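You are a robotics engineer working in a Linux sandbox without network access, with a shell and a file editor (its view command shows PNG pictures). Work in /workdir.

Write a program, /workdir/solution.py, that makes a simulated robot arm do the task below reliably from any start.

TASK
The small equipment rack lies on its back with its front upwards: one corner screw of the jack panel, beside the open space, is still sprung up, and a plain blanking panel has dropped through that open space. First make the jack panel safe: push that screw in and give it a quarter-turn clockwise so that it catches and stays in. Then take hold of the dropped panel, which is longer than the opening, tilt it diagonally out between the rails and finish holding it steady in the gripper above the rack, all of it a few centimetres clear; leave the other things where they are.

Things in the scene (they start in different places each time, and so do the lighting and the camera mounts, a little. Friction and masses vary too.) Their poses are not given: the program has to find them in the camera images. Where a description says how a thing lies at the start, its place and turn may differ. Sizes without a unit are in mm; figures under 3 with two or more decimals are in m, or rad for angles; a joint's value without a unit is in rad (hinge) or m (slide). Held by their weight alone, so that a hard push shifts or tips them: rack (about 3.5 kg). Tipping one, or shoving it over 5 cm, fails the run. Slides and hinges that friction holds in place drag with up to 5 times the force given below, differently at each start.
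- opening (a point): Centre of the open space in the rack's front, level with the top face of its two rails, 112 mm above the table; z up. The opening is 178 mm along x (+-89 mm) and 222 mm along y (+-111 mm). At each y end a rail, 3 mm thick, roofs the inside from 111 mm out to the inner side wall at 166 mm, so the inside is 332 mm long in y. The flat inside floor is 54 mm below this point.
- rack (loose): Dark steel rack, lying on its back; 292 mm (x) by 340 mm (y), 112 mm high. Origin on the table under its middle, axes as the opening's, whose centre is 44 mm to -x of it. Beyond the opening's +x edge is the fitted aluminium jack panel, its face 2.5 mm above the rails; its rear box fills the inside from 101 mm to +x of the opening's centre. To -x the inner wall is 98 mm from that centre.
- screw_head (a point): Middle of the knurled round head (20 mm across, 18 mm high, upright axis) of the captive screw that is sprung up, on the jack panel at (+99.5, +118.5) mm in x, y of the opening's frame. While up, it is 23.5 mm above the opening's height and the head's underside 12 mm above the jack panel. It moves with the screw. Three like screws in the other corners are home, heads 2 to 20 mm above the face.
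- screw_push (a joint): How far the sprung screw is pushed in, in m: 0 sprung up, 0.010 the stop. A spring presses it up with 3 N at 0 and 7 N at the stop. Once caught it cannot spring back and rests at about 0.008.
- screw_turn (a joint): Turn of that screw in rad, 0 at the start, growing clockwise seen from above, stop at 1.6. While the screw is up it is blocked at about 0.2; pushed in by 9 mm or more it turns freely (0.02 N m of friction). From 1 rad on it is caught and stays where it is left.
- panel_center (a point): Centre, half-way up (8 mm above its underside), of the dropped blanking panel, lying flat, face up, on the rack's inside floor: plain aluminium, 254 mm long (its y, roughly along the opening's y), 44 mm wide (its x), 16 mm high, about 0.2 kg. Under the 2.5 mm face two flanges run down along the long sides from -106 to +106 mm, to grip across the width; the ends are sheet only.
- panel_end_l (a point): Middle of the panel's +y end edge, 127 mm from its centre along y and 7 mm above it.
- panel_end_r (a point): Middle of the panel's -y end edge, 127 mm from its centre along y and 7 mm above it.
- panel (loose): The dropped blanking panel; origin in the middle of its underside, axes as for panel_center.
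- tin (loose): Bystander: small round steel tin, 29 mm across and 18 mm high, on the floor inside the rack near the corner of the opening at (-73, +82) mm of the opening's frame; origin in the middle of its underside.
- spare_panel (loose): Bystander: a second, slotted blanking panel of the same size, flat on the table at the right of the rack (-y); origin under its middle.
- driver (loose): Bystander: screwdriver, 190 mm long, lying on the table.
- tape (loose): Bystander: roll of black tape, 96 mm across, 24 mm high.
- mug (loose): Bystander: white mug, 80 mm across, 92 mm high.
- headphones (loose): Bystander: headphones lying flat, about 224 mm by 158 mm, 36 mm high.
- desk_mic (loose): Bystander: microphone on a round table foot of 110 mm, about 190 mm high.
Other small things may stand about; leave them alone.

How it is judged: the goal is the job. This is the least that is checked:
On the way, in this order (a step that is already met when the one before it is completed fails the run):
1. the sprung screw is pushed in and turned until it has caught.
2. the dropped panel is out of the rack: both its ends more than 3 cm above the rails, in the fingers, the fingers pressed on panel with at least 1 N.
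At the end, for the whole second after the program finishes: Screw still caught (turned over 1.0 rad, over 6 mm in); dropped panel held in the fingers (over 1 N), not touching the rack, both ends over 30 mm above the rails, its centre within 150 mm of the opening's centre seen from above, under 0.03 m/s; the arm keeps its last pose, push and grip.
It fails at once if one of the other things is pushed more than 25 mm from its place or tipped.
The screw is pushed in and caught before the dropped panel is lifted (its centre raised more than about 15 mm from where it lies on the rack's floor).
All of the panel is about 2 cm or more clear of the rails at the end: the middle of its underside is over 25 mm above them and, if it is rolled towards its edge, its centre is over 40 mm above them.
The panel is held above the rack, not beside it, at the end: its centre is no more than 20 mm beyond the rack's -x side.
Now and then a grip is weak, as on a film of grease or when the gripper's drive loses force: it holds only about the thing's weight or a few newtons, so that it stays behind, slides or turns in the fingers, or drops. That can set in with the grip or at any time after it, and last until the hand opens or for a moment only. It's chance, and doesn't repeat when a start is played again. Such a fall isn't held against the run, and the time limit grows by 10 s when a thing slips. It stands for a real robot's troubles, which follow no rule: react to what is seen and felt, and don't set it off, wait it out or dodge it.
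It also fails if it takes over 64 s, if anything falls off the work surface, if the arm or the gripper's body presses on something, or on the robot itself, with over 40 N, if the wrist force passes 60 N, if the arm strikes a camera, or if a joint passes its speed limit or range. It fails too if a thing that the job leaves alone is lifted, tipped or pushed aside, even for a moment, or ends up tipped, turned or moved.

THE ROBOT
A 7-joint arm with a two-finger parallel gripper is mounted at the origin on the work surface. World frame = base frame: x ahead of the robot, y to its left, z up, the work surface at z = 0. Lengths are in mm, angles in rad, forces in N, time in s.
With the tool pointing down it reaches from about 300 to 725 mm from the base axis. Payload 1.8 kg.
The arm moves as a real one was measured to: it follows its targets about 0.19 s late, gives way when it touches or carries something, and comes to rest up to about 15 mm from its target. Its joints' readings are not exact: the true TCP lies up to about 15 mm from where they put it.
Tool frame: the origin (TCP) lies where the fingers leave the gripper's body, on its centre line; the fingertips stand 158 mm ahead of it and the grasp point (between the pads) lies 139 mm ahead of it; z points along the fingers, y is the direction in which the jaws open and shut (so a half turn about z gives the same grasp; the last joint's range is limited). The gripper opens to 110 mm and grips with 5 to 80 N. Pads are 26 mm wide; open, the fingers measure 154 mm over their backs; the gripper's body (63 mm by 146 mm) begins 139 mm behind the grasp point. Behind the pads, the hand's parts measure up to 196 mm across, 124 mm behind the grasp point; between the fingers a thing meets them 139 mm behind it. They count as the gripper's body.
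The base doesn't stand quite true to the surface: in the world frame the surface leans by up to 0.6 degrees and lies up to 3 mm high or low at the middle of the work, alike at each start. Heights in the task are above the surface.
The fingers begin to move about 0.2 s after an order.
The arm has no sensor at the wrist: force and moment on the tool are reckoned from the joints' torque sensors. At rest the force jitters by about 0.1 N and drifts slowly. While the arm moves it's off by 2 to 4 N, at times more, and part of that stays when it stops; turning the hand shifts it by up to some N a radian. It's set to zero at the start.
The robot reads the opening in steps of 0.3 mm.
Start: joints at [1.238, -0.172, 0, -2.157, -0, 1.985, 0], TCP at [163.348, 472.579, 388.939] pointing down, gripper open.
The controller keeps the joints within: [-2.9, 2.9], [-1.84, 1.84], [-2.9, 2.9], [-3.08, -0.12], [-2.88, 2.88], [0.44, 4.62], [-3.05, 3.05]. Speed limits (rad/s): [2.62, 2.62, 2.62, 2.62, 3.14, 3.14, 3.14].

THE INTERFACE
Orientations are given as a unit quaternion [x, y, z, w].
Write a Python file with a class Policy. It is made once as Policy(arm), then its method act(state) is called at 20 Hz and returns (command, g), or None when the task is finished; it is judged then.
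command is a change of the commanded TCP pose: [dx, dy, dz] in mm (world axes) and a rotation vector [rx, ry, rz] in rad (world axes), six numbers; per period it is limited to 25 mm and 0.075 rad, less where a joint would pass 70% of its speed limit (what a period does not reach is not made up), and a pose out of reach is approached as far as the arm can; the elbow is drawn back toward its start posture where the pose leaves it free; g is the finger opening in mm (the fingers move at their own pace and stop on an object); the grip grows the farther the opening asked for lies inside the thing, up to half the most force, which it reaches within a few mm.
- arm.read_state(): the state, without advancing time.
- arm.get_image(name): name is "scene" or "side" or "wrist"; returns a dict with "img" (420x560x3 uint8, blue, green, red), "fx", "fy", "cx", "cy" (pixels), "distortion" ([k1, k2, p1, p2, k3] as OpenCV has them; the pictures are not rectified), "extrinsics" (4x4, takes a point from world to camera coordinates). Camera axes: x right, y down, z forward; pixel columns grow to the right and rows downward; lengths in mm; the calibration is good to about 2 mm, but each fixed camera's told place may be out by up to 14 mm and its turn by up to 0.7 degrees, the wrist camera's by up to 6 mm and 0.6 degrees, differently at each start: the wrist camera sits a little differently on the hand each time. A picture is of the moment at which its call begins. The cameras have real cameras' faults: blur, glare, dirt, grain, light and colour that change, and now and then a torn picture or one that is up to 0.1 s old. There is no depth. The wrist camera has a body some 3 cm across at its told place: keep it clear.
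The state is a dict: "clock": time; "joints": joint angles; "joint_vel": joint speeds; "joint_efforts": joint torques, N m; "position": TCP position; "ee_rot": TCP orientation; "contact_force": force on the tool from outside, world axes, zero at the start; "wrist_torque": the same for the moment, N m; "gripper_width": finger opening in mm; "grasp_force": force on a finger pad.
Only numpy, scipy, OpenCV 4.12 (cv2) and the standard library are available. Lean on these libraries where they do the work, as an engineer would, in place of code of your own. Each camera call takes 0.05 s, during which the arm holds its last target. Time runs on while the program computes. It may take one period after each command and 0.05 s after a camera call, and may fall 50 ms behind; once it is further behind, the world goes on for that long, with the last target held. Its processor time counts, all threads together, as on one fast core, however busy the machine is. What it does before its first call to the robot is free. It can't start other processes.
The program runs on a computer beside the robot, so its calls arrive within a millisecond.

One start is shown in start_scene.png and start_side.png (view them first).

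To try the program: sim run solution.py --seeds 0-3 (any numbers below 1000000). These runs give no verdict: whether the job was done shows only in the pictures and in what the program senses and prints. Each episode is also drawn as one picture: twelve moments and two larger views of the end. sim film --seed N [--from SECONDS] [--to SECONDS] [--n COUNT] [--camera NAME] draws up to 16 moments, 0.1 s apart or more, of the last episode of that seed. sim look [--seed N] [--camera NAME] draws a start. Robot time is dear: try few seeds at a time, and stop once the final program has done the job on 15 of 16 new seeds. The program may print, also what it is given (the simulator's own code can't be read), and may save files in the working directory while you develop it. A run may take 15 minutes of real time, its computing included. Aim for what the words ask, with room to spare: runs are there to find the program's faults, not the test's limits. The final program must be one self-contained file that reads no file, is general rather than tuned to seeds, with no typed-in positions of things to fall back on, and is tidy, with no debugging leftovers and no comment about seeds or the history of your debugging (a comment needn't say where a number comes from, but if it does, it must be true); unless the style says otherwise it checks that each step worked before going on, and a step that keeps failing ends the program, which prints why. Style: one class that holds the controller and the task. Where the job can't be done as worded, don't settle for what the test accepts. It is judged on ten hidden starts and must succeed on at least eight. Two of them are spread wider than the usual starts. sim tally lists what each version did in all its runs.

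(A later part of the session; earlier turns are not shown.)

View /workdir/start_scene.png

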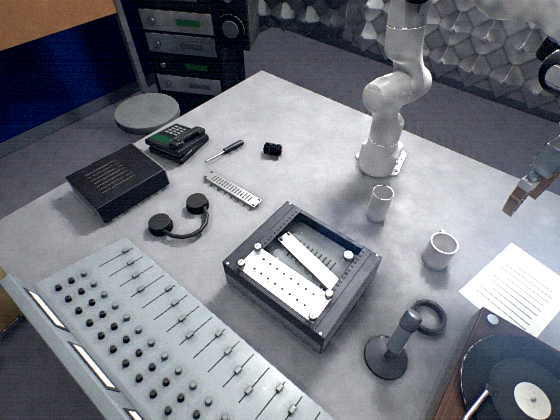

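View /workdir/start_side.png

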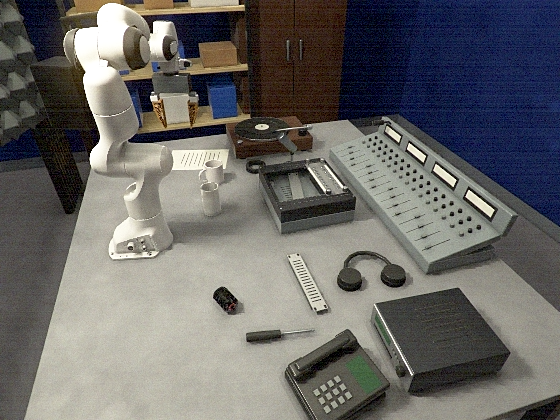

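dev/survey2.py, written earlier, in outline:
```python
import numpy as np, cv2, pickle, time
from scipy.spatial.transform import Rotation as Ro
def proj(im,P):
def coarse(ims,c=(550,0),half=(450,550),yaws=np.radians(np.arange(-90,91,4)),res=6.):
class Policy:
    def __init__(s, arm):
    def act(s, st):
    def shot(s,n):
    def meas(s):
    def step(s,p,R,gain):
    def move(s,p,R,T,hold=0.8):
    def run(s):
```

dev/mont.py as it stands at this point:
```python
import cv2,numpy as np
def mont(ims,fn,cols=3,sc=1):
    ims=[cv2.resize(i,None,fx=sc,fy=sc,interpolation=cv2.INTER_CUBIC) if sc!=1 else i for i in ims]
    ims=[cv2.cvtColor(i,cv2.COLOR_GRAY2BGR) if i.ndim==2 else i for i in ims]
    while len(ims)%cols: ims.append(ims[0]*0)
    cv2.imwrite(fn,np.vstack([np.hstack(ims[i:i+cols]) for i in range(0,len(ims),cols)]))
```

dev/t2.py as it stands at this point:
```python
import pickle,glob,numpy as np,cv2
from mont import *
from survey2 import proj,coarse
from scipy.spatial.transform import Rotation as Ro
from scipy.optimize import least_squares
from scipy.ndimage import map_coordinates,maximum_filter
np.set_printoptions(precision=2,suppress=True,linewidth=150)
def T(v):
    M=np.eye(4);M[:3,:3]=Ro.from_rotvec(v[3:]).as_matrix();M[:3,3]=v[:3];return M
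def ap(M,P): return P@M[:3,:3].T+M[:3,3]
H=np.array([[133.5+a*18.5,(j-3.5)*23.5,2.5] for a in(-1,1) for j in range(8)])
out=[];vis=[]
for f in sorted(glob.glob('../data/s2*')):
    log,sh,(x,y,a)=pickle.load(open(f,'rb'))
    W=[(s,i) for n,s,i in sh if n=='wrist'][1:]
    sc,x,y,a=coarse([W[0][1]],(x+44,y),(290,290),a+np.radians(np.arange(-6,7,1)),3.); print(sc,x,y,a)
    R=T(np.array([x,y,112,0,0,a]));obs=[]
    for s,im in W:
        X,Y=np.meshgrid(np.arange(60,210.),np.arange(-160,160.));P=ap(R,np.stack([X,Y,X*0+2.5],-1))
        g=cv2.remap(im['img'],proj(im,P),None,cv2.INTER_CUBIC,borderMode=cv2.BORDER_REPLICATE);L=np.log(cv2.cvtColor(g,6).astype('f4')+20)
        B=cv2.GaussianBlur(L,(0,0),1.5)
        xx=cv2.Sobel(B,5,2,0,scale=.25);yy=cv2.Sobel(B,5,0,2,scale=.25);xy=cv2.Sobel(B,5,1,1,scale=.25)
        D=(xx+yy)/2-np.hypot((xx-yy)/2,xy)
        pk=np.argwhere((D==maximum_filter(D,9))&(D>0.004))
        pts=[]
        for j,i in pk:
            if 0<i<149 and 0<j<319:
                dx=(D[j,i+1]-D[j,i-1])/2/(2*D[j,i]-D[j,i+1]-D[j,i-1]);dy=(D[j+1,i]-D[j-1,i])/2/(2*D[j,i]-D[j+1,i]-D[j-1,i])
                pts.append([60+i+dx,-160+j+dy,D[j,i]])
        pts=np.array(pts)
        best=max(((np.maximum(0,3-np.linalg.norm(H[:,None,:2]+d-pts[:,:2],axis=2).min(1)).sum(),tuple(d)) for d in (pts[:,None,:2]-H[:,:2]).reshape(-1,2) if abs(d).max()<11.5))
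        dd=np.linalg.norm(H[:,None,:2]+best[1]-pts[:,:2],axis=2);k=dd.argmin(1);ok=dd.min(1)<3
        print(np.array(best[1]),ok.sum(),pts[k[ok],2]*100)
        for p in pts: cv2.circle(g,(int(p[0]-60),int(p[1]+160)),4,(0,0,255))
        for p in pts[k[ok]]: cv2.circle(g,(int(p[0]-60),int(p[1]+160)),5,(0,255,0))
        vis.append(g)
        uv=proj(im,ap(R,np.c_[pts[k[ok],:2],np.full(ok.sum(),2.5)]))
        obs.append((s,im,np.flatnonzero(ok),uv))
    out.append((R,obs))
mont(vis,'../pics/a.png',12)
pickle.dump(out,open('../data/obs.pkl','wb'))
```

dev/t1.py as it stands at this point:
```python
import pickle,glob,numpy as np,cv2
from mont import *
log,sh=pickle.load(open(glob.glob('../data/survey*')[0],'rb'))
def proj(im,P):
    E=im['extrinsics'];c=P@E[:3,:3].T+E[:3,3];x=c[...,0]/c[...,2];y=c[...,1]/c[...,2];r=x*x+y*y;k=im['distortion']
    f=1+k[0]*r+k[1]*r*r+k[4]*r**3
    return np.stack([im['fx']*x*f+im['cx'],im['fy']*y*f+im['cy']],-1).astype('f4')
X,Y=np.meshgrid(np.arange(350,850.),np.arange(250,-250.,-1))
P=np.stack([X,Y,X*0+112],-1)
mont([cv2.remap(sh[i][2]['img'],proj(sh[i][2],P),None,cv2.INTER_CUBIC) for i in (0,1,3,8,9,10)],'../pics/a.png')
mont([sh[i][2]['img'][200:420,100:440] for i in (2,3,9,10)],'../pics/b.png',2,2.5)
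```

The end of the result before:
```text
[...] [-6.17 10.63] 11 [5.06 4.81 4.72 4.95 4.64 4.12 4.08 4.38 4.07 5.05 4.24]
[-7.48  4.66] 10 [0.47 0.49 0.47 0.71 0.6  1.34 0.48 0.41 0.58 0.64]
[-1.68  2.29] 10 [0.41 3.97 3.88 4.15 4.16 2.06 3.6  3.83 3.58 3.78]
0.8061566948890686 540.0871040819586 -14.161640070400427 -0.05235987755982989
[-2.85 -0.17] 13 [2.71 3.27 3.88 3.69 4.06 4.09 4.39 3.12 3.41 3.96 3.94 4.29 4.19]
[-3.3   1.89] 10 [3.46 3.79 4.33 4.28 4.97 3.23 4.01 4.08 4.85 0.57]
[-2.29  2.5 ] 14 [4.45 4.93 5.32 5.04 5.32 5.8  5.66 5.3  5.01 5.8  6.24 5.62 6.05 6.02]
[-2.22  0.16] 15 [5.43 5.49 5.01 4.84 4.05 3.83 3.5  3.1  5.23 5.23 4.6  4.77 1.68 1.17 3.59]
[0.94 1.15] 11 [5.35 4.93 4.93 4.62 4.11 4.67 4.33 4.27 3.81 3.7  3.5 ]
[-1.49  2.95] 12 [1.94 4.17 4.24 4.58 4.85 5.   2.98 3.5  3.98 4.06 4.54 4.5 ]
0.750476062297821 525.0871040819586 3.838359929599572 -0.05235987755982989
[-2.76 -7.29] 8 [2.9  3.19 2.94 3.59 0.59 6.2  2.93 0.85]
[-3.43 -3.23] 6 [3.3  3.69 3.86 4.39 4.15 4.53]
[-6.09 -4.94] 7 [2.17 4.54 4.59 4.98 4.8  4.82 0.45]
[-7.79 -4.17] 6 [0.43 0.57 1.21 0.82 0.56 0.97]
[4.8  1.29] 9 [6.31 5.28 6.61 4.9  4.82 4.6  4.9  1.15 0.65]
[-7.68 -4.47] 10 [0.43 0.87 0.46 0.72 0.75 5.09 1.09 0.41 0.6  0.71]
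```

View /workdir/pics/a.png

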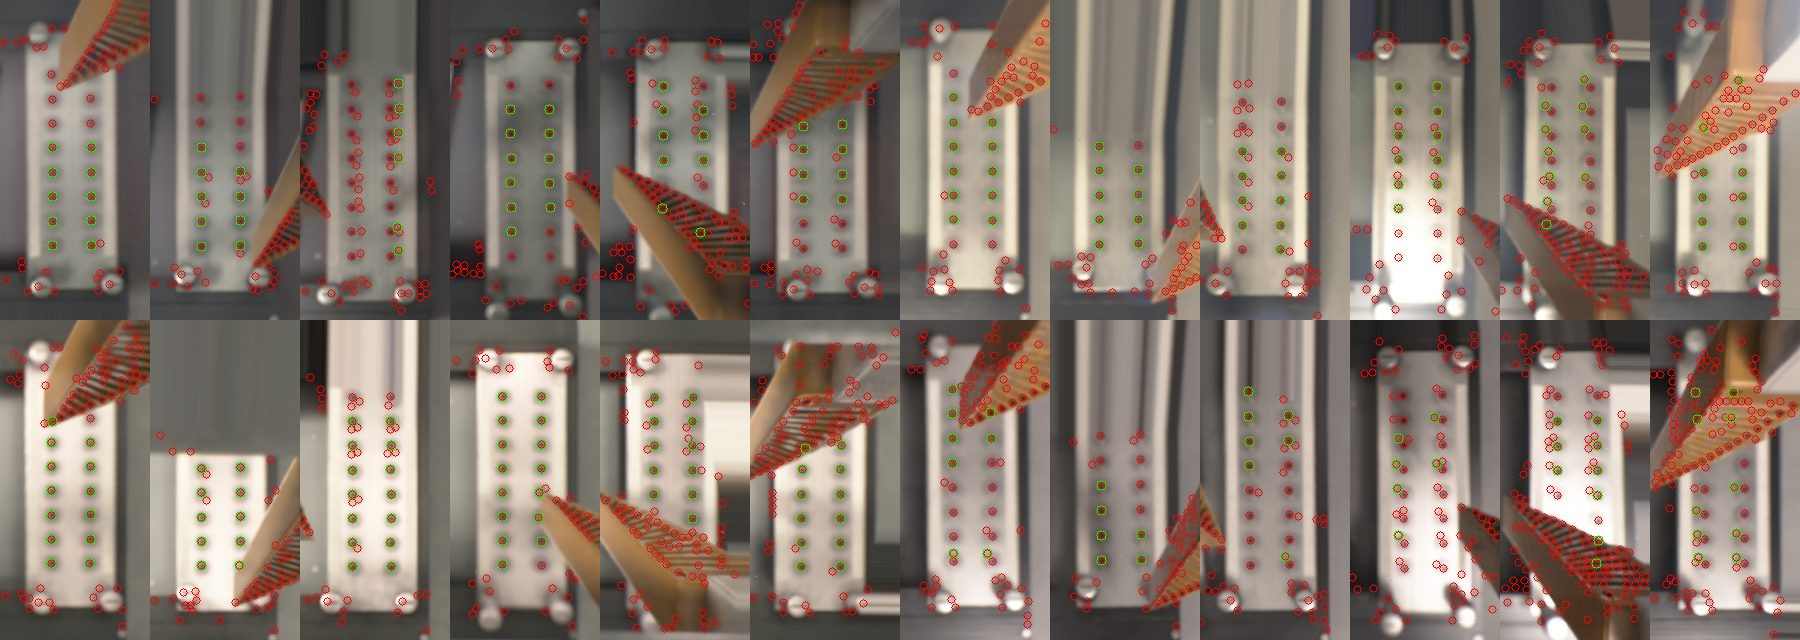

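```bash
cd /workdir/dev; python3 - <<'E'
s=open('t2.py').read()
s=s.replace("18.5,(j-3.5)*23.5","19,(j-3.5)*24").replace("D>0.004","(D>0.016)&(cv2.GaussianBlur((g[...,2].astype('f4')-g[...,0])/(g[...,2].astype('f4')+g[...,0]+1),(0,0),4)<0.15)").replace("(D==maximum_filter(D,9))&(","(D==maximum_filter(D,9))&(")
a=s.index("        best=max");b=s.index("        print(np.array(best")
s=s[:a]+'''        hz=H[:,0]+1j*H[:,1];pz=pts[:,0]+1j*pts[:,1];best=(-9,)
        for sc in np.arange(.93,1.08,.015):
          for an in np.radians(np.arange(-3,3.1,1)):
            q=(hz-133.5)*sc*np.exp(1j*an)+133.5
            d=(pz[:,None]-q).ravel();d=d[abs(d)<20]
            e=abs(q[None,:,None]+d[:,None,None]-pz).min(2);v=np.maximum(0,1-(e/3)**2).sum(1)-abs(d)*.05
            if v.max()>best[0]: best=(v.max(),[d[v.argmax()].real,d[v.argmax()].imag,sc],q+d[v.argmax()])
        dd=abs(best[2][:,None]-pz);k=dd.argmin(1);ok=dd.min(1)<2.5
'''+s[b:].replace(",pts[k[ok],2]*100","")
open('t2.py','w').write(s)
E
python3 t2.py; cat > t3.py <<'E'
import pickle,numpy as np
from survey2 import proj
from scipy.spatial.transform import Rotation as Ro
from scipy.optimize import least_squares
np.set_printoptions(precision=3,suppress=True,linewidth=150)
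def T(v):
    M=np.eye(4);M[:3,:3]=Ro.from_rotvec(v[3:]).as_matrix();M[:3,3]=v[:3];return M
def ap(M,P): return P@M[:3,:3].T+M[:3,3]
def tool(s): return T(np.r_[s['position'],Ro.from_quat(s['ee_rot']).as_rotvec()])
def pr(im,c):
    x=c[...,0]/c[...,2];y=c[...,1]/c[...,2];r=x*x+y*y;k=im['distortion'];f=1+k[0]*r+k[1]*r*r
    return np.stack([im['fx']*x*f+im['cx'],im['fy']*y*f+im['cy']],-1)
D=pickle.load(open('../data/obs.pkl','rb'))
if __name__=='__main__':
  HE=[]
  for R,obs in D:
   for free in (1,0):
    def res(v):
        H=np.array([[133.5+a*v[12],(j-3.5)*v[13],3.5] for a in(-1,1) for j in range(8)]);r=[]
        for s,im,k,uv in obs:
            r.append(pr(im,ap(im['extrinsics']@tool(s)@T(v[6:12])@np.linalg.inv(tool(s))@R@T(v[:6]),H[k]))-uv)
        return r
    f=lambda v:np.r_[np.concatenate(res(v)).ravel(),v[6:9]/5,v[9:12]/.01,(v[12:]-[19,24])*(0 if free else 1000)]
    o=least_squares(f,np.r_[np.zeros(12),19,24],loss='soft_l1',x_scale='jac')
    print(o.x,np.array([np.sqrt((r**2).mean()) for r in res(o.x)]))
   s,im=obs[0][:2];print(np.linalg.inv(im['extrinsics']@tool(s))[:3].ravel(),im['fx'],im['cx'],im['cy'])
   HE.append(im['extrinsics']@tool(s)@T(o.x[6:12]))
  pickle.dump(HE,open('../data/he.pkl','wb'))
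E
python3 t3.py
```

```text
0.8276668787002563 448.4768627957656 -76.96388438608709 -0.19198621771937624
[-1.57 -0.12  1.02] 15
[-2.88 -0.78  1.04] 14
[-2.62 10.28  1.02] 16
[ 6.9  10.77  1.02] 16
[  9.91 -12.1    1.04] 9
[-0.55  2.31  1.02] 12
0.7890853881835938 534.6692415791669 76.72286882601963 -0.13962634015954636
[-0.6  -1.12  1.02] 14
[-4.56 -1.72  1.02] 10
[-11.87   3.7    1.02] 14
[-5.36 12.23  1.02] 16
[ -2.63 -11.3    1.02] 12
[-0.71 -0.29  1.04] 9
0.8061566948890686 540.0871040819586 -14.161640070400427 -0.05235987755982989
[-2.46 -1.18  1.01] 13
[-2.5   0.24  1.02] 9
[-1.56  1.97  1.01] 16
[-1.75  0.54  1.01] 15
[-0.02  2.53  1.02] 11
[-2.37  1.48  1.02] 11
0.750476062297821 525.0871040819586 3.838359929599572 -0.05235987755982989
[-1.12 -4.94  1.02] 14
[-2.96 -7.06  1.04] 11
[-4.37 -2.08  1.04] 15
[-0.16  1.96  1.04] 16
[4.02 3.66 1.05] 11
[ 1.23 -3.43  1.04] 9
[ 2.569  5.047  1.892 -0.01  -0.033  0.017  4.25  -0.1    2.36   0.018 -0.028  0.025 19.207 24.21 ] [ 0.422  1.241  0.715  1.133 18.738  0.988]
[ 2.342  5.241  3.55  -0.011 -0.036  0.016  4.859 -0.759  3.623  0.016 -0.03   0.024 19.    24.   ] [ 0.562  1.201  0.953  0.89  18.941  1.094]
[ -0.001  -0.971  -0.239  79.272   1.     -0.001   0.      8.539  -0.     -0.239   0.971 -63.98 ] 378.34999999999997 280.375 209.85
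[-2.269  2.71   3.138 -0.027 -0.033  0.049  5.252  6.292  1.375  0.019 -0.033  0.048 19.    24.015] [ 0.664  1.992  0.558  1.246 16.733  1.485]
[-2.287  2.739  3.212 -0.027 -0.033  0.049  5.297  6.233  1.412  0.018 -0.034  0.048 19.    24.   ] [ 0.664  1.991  0.566  1.217 16.756  1.489]
[ -0.001  -0.971  -0.239  79.271   1.     -0.001   0.      8.541  -0.     -0.239   0.971 -63.983] 378.34999999999997 280.375 209.85
[-1.93   1.532 -0.154 -0.019 -0.022 -0.003  3.382  0.276  2.638  0.004 -0.015 -0.002 19.109 24.094] [1.046 0.53  0.316 0.98  0.779 0.652]
[-2.038  1.622 -0.014 -0.021 -0.027 -0.003  3.819  0.025  3.108  0.003 -0.016 -0.001 19.    24.   ] [1.076 0.515 0.417 0.964 0.753 0.667]
[ -0.001  -0.971  -0.239  79.275   1.     -0.001   0.      8.541  -0.     -0.239   0.971 -63.976] 378.34999999999997 280.375 209.85
[-1.832  0.812  5.477 -0.017 -0.028 -0.005  1.903  0.552  2.099  0.006 -0.013  0.004 19.093 24.082] [1.024 0.52  0.316 0.839 0.855 0.757]
[-1.901  0.936  5.711 -0.019 -0.031 -0.005  2.346  0.411  2.489  0.006 -0.014  0.005 19.    24.   ] [1.057 0.532 0.393 0.855 0.799 0.76 ]
[ -0.001  -0.971  -0.239  79.271   1.     -0.001   0.      8.538  -0.     -0.239   0.971 -63.978] 378.34999999999997 280.375 209.85
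```

```bash
cd /workdir/dev; sed -i 's/^if __name__==.__main__.:/for R,obs in D[:2]: del obs[4]\nif __name__=="__main__":/; s/for free in (1,0)/for free in (0,)/' t3.py; python3 t3.py; cat > t4.py <<'E'
from t3 import *
import cv2
from mont import *
HE=pickle.load(open('../data/he.pkl','rb'));vis=[]
for (R,obs),E in zip(D,HE):
    s,im=obs[0][:2];w=s['gripper_width']/2
    g=np.mean([o[1]['img'] for o in obs],0).astype('u1');g=cv2.resize(g,None,fx=2,fy=2,interpolation=2)
    for sg in(-1,1):
        P=np.array([[13,sg*w,80],[13,sg*w,158],[-13,sg*w,158],[-13,sg*w,60]])
        cv2.polylines(g,[np.int32((pr(im,ap(E,P))*2+.5)*16)],False,(0,255,0),1,16,4)
    vis.append(g[400:,100:1000])
mont(vis,'../pics/a.png',2)
E
python3 t4.py
```

View /workdir/pics/a.png

```text
[ 1.801  6.736 -1.168 -0.    -0.026  0.001  2.358 -5.832 -0.438 -0.005 -0.024  0.006 19.    24.   ] [0.675 0.416 0.65  0.409 0.651]
[ -0.001  -0.971  -0.239  79.272   1.     -0.001   0.      8.539  -0.     -0.239   0.971 -63.98 ] 378.34999999999997 280.375 209.85
[-3.937  5.319 -1.982 -0.003 -0.029  0.021  0.854 -0.717 -1.599 -0.009 -0.022  0.019 19.    24.   ] [0.441 0.494 0.401 0.364 0.545]
[ -0.001  -0.971  -0.239  79.271   1.     -0.001   0.      8.541  -0.     -0.239   0.971 -63.983] 378.34999999999997 280.375 209.85
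[-2.038  1.622 -0.014 -0.021 -0.027 -0.003  3.819  0.025  3.108  0.003 -0.016 -0.001 19.    24.   ] [1.076 0.515 0.417 0.964 0.753 0.667]
[ -0.001  -0.971  -0.239  79.275   1.     -0.001   0.      8.541  -0.     -0.239   0.971 -63.976] 378.34999999999997 280.375 209.85
[-1.901  0.936  5.711 -0.019 -0.031 -0.005  2.346  0.411  2.489  0.006 -0.014  0.005 19.    24.   ] [1.057 0.532 0.393 0.855 0.799 0.76 ]
[ -0.001  -0.971  -0.239  79.271   1.     -0.001   0.      8.538  -0.     -0.239   0.971 -63.978] 378.34999999999997 280.375 209.85
```

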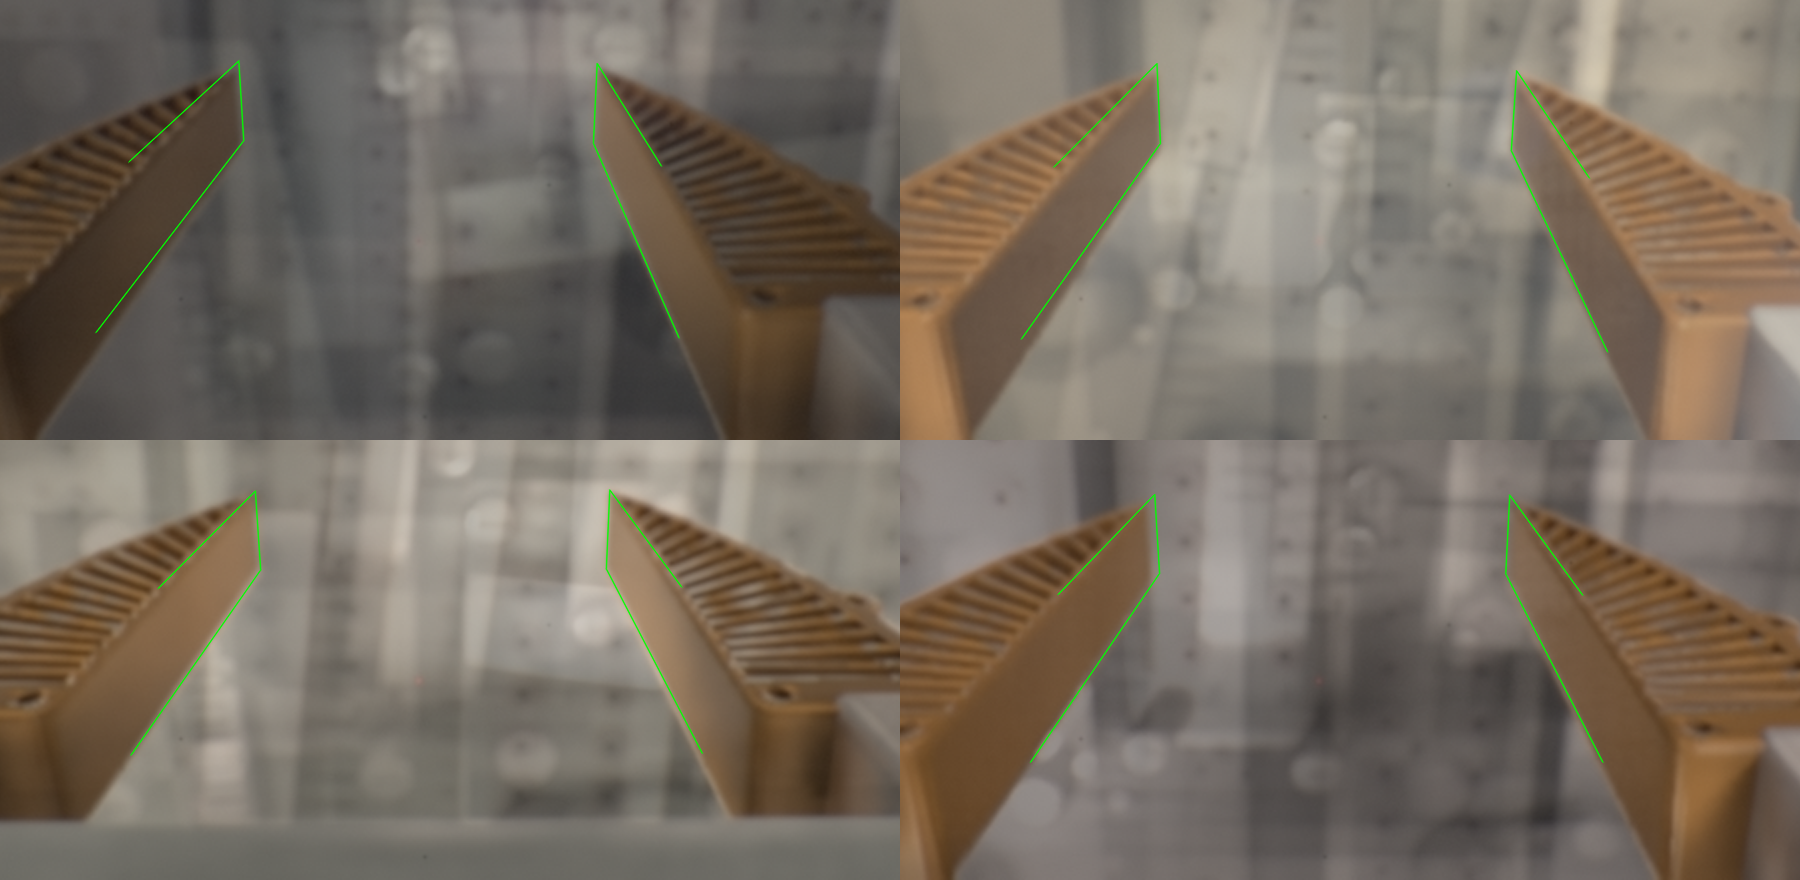

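```bash
cd /workdir/dev; python3 -c "
import pickle,glob,numpy as np
np.set_printoptions(precision=2,suppress=True,linewidth=170)
log,sh,_=pickle.load(open(sorted(glob.glob('../data/s2*'))[2],'rb'))
for i in range(40,165,2):
  s=log[i];print(round(s['clock'],2),s['ref'],s['tip']-log[i-4]['ref'],s['bp'],s['er']*100,s['br']*100,s['contact_force'],round(s['joint_efforts'][6],3),round(s['wrist_torque'][2],3))
"
cat > t5.py <<'E'
from t3 import *
import cv2
from mont import *
HE=pickle.load(open('../data/he.pkl','rb'));vis=[]
for (R,obs),E in zip(D,HE):
    s,im=obs[0][:2];w=s['gripper_width']/2
    g=np.mean([o[1]['img'] for o in obs[:2]],0).astype('f4');F=g[...,2]-(g[...,0]+g[...,1])/2
    row=[]
    for sg in (-1,1):
      for xx in (12,):
        Y,Z=np.meshgrid(np.arange(-10,50,.25),np.arange(170,50,-.25))
        P=np.stack([Y*0+xx,sg*(w+Y),Z],-1);m=cv2.remap(g,pr(im,ap(E,P)).astype('f4'),None,2).clip(0,255).astype('u1')
        m[8::40,::4]=(0,255,0);m[::4,::40]=(0,255,0);vis.append(m)
    row.append(cv2.cvtColor(np.uint8((F*3+60).clip(0,255)),cv2.COLOR_GRAY2BGR))
    cv2.imwrite('../pics/f%d.png'%len(vis),row[0])
mont(vis,'../pics/a.png',8)
mont([cv2.imread('../pics/f%d.png'%k)[200:] for k in (2,4,6,8)],'../pics/b.png',2)
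E
python3 t5.py
```

View /workdir/pics/a.png

View /workdir/pics/b.png

```text
2.48 [551.72 -33.02 261.58] [-13.99   4.36  -1.19] [0. 0. 0.] [-1.35  2.23  4.19] [0. 0. 0.] [1.13 0.69 0.18] -0.267 0.086
2.58 [556.35 -39.06 261.95] [-12.09   3.31  -1.51] [0. 0. 0.] [-0.95  2.28  3.44] [0. 0. 0.] [ 1.37  1.39 -0.08] -0.242 0.099
2.68 [556.96 -39.84 262.  ] [-9.66  1.57 -2.17] [0. 0. 0.] [-0.42  2.1   2.63] [0. 0. 0.] [0.1  0.89 0.61] -0.313 0.031
2.78 [556.96 -39.84 262.  ] [-6.54 -1.35 -3.14] [0. 0. 0.] [0.18 1.79 2.11] [0. 0. 0.] [0.43 0.84 0.63] -0.29 0.047
2.88 [556.96 -39.84 262.  ] [-3.05 -4.23 -4.05] [0. 0. 0.] [0.76 1.43 1.79] [0. 0. 0.] [1.07 1.2  0.73] -0.253 0.095
2.98 [556.96 -39.84 262.  ] [-1.39 -3.99 -4.59] [0.41 1.01 1.08] [1.11 1.14 1.53] [0.25 0.29 0.38] [0.9  0.65 0.48] -0.337 0.058
3.08 [556.96 -39.84 262.  ] [-0.99 -2.48 -4.48] [0.65 1.7  2.17] [1.21 0.93 1.28] [0.54 0.52 0.7 ] [0.79 0.09 0.41] -0.36 0.035
3.18 [556.96 -39.84 262.  ] [-1.13 -0.99 -3.51] [0.92 2.02 3.08] [1.04 0.69 0.96] [0.8  0.7  0.95] [ 1.   -0.08  0.3 ] -0.385 0.031
3.28 [556.96 -39.84 262.  ] [-1.15 -0.2  -2.04] [1.19 2.11 3.66] [0.76 0.52 0.68] [1.   0.84 1.13] [ 1.46 -0.14 -0.07] -0.328 0.065
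3.38 [556.96 -39.84 262.  ] [-1.01 -0.08 -0.63] [1.45 2.13 3.89] [0.5  0.38 0.45] [1.13 0.94 1.25] [2.07 0.11 0.13] -0.3 0.095
3.48 [556.96 -39.84 262.  ] [-0.76 -0.29  0.36] [1.64 2.18 3.86] [0.3  0.27 0.27] [1.22 1.01 1.33] [ 2.55  0.03 -0.03] -0.265 0.124
3.58 [556.96 -39.84 262.  ] [-0.48 -0.54  0.81] [1.78 2.3  3.68] [0.17 0.16 0.14] [1.26 1.05 1.37] [2.45 0.07 0.03] -0.269 0.12
3.68 [557.28 -39.1  261.57] [-0.19 -0.65  0.8 ] [1.82 2.37 3.58] [0.11 0.05 0.05] [1.28 1.06 1.38] [ 2.7   0.38 -0.13] -0.256 0.129
3.83 [559.73 -33.55 258.35] [ 0.18 -0.55  0.31] [1.82 2.37 3.58] [ 0.1  -0.07 -0.03] [1.28 1.06 1.38] [2.3  0.54 0.55] -0.267 0.119
3.93 [564.2  -23.43 252.47] [ 0.05 -0.51  0.2 ] [1.82 2.37 3.58] [ 0.07 -0.16 -0.09] [1.28 1.06 1.38] [ 2.38 -0.23  0.87] -0.184 0.121
4.03 [570.25  -9.76 244.53] [-2.09 -2.34  1.91] [1.82 2.37 3.58] [-0.11 -0.41 -0.48] [1.28 1.06 1.38] [ 2.21 -1.06  1.42] 0.087 0.104
4.13 [577.41   6.46 235.11] [-5.9  -4.3   4.31] [1.82 2.37 3.58] [-0.42 -0.98 -1.44] [1.28 1.06 1.38] [ 2.41 -2.14  2.12] 0.489 0.085
4.23 [585.25  24.2  224.8 ] [-9.47 -5.49  6.41] [1.82 2.37 3.58] [-0.66 -1.56 -2.37] [1.28 1.06 1.38] [ 2.01 -2.38  1.66] 0.492 0.062
4.33 [593.31  42.45 214.2 ] [-11.12  -5.82   7.57] [1.82 2.37 3.58] [-0.71 -1.73 -2.84] [1.28 1.06 1.38] [ 2.07 -2.43  1.07] 0.431 0.037
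4.43 [601.15  60.19 203.89] [-11.96  -5.65   7.66] [1.82 2.37 3.58] [-0.66 -1.81 -3.11] [1.28 1.06 1.38] [ 2.02 -0.73  1.  ] 0.481 0.076
4.53 [608.31  76.41 194.47] [-12.47  -5.58   7.  ] [1.82 2.37 3.58] [-0.57 -1.9  -3.24] [1.28 1.06 1.38] [ 1.64 -0.87 -0.1 ] 0.448 0.044
4.63 [614.35  90.08 186.53] [-12.72  -5.77   6.02] [1.82 2.37 3.58] [-0.48 -2.01 -3.28] [1.28 1.06 1.38] [ 2.08 -0.57  0.25] 0.452 0.055
4.73 [618.82 100.2  180.65] [-12.64  -5.99   4.92] [1.82 2.37 3.58] [-0.39 -2.11 -3.28] [1.28 1.06 1.38] [ 2.08 -0.09  1.02] 0.464 0.063
4.83 [621.27 105.75 177.43] [-12.17  -5.88   3.74] [1.82 2.37 3.58] [-0.29 -2.21 -3.27] [1.28 1.06 1.38] [ 2.1  -0.54  1.18] 0.43 0.056
4.93 [621.6  106.49 177.  ] [-11.25  -5.23   2.4 ] [1.82 2.37 3.58] [-0.15 -2.3  -3.26] [1.28 1.06 1.38] [2.21 0.55 0.95] 0.462 0.081
5.03 [621.6  106.49 177.  ] [-9.85 -3.79  0.81] [1.82 2.37 3.58] [ 0.02 -2.39 -3.26] [1.28 1.06 1.38] [ 2.12  0.77 -0.26] 0.453 0.085
5.13 [621.6  106.49 177.  ] [-7.93 -1.36 -0.83] [1.82 2.37 3.58] [ 0.12 -2.43 -3.22] [1.28 1.06 1.38] [ 1.42  0.61 -0.49] 0.439 0.056
5.23 [621.6  106.49 177.  ] [-6.46 -0.7  -0.69] [3.45 2.55 3.78] [ 0.04 -2.3  -3.13] [1.3  0.5  0.62] [ 1.52  0.23 -0.53] 0.463 0.061
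5.33 [621.6  106.49 177.  ] [-5.27 -1.2   0.31] [4.78 2.8  3.77] [-0.12 -2.1  -2.86] [ 1.28 -0.01 -0.08] [ 1.47  0.46 -0.2 ] 0.492 0.08
5.43 [621.6  106.49 177.  ] [-4.02 -1.7   1.07] [5.83 3.19 3.55] [-0.3  -1.85 -2.27] [ 1.22 -0.47 -0.67] [ 1.02  1.4  -0.3 ] 0.493 0.089
5.53 [621.6  106.49 177.  ] [-2.56 -1.46  1.35] [6.53 3.56 3.24] [-0.49 -1.47 -1.59] [ 1.11 -0.85 -1.09] [ 1.29  0.61 -0.41] 0.48 0.076
5.63 [621.6  106.49 177.  ] [-1.2  -0.42  1.58] [6.9  3.74 2.87] [-0.69 -1.08 -0.97] [ 0.96 -1.13 -1.36] [ 1.15  0.7  -0.67] 0.462 0.071
5.73 [621.6  106.49 177.  ] [-0.06  1.06  1.79] [6.98 3.57 2.46] [-0.88 -0.73 -0.46] [ 0.76 -1.33 -1.5 ] [ 1.09  0.36 -0.53] 0.439 0.053
5.83 [621.6  106.49 177.  ] [0.78 2.53 1.94] [6.83 3.05 2.  ] [-1.06 -0.46 -0.07] [ 0.52 -1.45 -1.54] [ 1.18  0.21 -0.5 ] 0.444 0.061
5.93 [621.6  106.49 177.  ] [1.34 3.65 2.01] [6.7  2.67 1.76] [-1.22 -0.29 -0.24] [ 0.38 -1.5  -1.53] [ 0.86  0.18 -0.33] 0.415 0.04
6.08 [621.6  106.49 177.  ] [1.79 4.48 2.03] [6.7  2.67 1.76] [-1.41 -0.14 -3.4 ] [ 0.38 -1.5  -1.53] [ 1.26  0.04 -0.76] 0.496 0.057
6.18 [621.6  106.49 177.  ] [1.89 4.54 2.01] [6.7  2.67 1.76] [-1.49 -0.08 -9.01] [ 0.38 -1.5  -1.53] [ 1.32 -0.21 -0.68] 0.558 0.055
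6.28 [621.6  106.49 177.  ] [1.96 4.42 1.98] [6.7  2.67 1.76] [ -1.54  -0.03 -15.17] [ 0.38 -1.5  -1.53] [ 0.94 -0.34 -0.12] 0.588 0.059
6.38 [621.6  106.49 177.  ] [2.01 4.27 1.99] [6.7  2.67 1.76] [ -1.55   0.02 -20.91] [ 0.38 -1.5  -1.53] [ 0.66 -1.56  0.68] 0.547 0.002
6.48 [621.6  106.49 177.  ] [2.03 4.27 1.99] [6.7  2.67 1.76] [ -1.55   0.07 -25.85] [ 0.38 -1.5  -1.53] [ 0.64 -0.73 -0.12] 0.557 0.023
6.58 [621.6  106.49 177.  ] [2.06 4.28 2.  ] [6.7  2.67 1.76] [ -1.55   0.1  -29.79] [ 0.38 -1.5  -1.53] [-0.11 -0.16  0.86] 0.524 0.007
6.68 [621.6  106.49 177.  ] [2.09 4.28 2.01] [6.7  2.67 1.76] [ -1.55   0.14 -32.67] [ 0.38 -1.5  -1.53] [ 0.99 -0.67  0.41] 0.57 0.063
6.78 [621.6  106.49 177.  ] [2.12 4.24 2.01] [6.7  2.67 1.76] [ -1.55   0.16 -34.43] [ 0.38 -1.5  -1.53] [1.3  0.09 0.75] 0.582 0.085
6.88 [621.6  106.49 177.  ] [2.22 3.74 2.05] [6.7  2.67 1.76] [ -1.5    0.17 -35.04] [ 0.38 -1.5  -1.53] [ 1.68  0.51 -0.26] 0.594 0.086
6.98 [621.6  106.49 177.  ] [2.39 2.93 2.14] [6.7  2.67 1.76] [ -1.35   0.18 -34.52] [ 0.38 -1.5  -1.53] [ 1.58  0.69 -0.51] 0.553 0.077
7.08 [621.6  106.49 177.  ] [2.51 2.32 2.21] [6.7  2.67 1.76] [ -1.18   0.18 -32.88] [ 0.38 -1.5  -1.53] [0.79 1.87 0.37] 0.459 0.001
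7.18 [621.6  106.49 177.  ] [2.57 1.99 2.24] [6.7  2.67 1.76] [ -1.01   0.17 -30.11] [ 0.38 -1.5  -1.53] [2.03 2.94 0.02] 0.426 0.006
7.28 [621.6  106.49 177.  ] [2.59 1.85 2.23] [6.7  2.67 1.76] [ -0.87   0.16 -26.2 ] [ 0.38 -1.5  -1.53] [2.07 3.78 0.18] 0.358 -0.052
7.38 [621.6  106.49 177.  ] [2.6  1.78 2.2 ] [6.7  2.67 1.76] [ -0.76   0.14 -21.15] [ 0.38 -1.5  -1.53] [ 1.98  4.9  -0.1 ] 0.241 -0.12
7.48 [621.6  106.49 177.  ] [2.6  1.76 2.17] [6.7  2.67 1.76] [ -0.71   0.12 -14.94] [ 0.38 -1.5  -1.53] [ 0.78  4.25 -0.62] 0.176 -0.169
7.58 [621.6  106.49 177.  ] [2.59 1.78 2.15] [6.7  2.67 1.76] [-0.7   0.09 -8.05] [ 0.38 -1.5  -1.53] [ 0.68  4.78 -1.16] 0.091 -0.212
7.68 [621.6  106.49 177.  ] [2.58 1.79 2.14] [6.7  2.67 1.76] [-0.71  0.07 -3.44] [ 0.38 -1.5  -1.53] [ 0.75  4.37 -1.68] 0.099 -0.203
7.78 [621.6  106.49 177.  ] [2.59 1.79 2.15] [6.7  2.67 1.76] [-0.71  0.07 -1.27] [ 0.38 -1.5  -1.53] [ 1.38  4.89 -1.77] 0.147 -0.21
7.88 [621.6  106.49 177.  ] [2.59 1.78 2.15] [6.08 2.25 1.25] [-0.71  0.06 -0.32] [ 0.21 -1.48 -1.65] [ 2.03  4.94 -1.79] 0.165 -0.206
7.98 [621.6  106.49 177.  ] [2.58 1.8  2.15] [5.46 1.82 0.73] [-0.71  0.06  0.15] [ 0.04 -1.47 -1.64] [ 1.84  5.35 -1.69] 0.181 -0.214
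8.08 [621.6  106.49 177.  ] [2.51 2.16 2.09] [4.85 1.33 0.22] [-0.73  0.05  0.43] [-0.13 -1.46 -1.55] [ 1.95  5.18 -1.74] 0.194 -0.214
8.18 [621.6  106.49 177.  ] [2.23 2.87 1.85] [ 4.3   0.68 -0.24] [-0.81 -0.02  0.55] [-0.32 -1.46 -1.42] [ 2.27  5.05 -1.72] 0.193 -0.189
8.28 [621.6  106.49 177.  ] [1.82 3.24 1.29] [ 3.84 -0.08 -0.59] [-0.84 -0.11  0.57] [-0.52 -1.48 -1.28] [ 2.43  5.29 -1.16] 0.222 -0.196
8.38 [621.6  106.49 177.  ] [1.51 2.87 0.52] [ 3.46 -0.8  -0.76] [-0.71 -0.16  0.51] [-0.7  -1.51 -1.16] [ 2.78  5.43 -1.19] 0.206 -0.204
8.48 [621.6  106.49 177.  ] [ 1.3   2.1  -0.27] [ 3.13 -1.36 -0.74] [-0.52 -0.19  0.42] [-0.84 -1.56 -1.05] [ 2.43  5.86 -0.99] 0.169 -0.227
8.58 [621.59 106.22 177.  ] [ 1.2   1.3  -0.92] [ 2.99 -1.56 -0.67] [-0.33 -0.2  -0.04] [-0.89 -1.58 -1.  ] [ 2.65  5.73 -1.09] 0.2 -0.213
8.73 [621.52 104.16 177.  ] [ 1.19  0.45 -1.52] [ 2.99 -1.56 -0.67] [-0.12 -0.19 -2.88] [-0.89 -1.58 -1.  ] [ 2.7   5.52 -1.03] 0.225 -0.198
8.83 [621.38 100.27 177.  ] [ 1.25  0.34 -1.68] [ 2.99 -1.56 -0.67] [-0.09 -0.18 -7.5 ] [-0.89 -1.58 -1.  ] [ 2.43  5.22 -0.97] 0.305 -0.177
```

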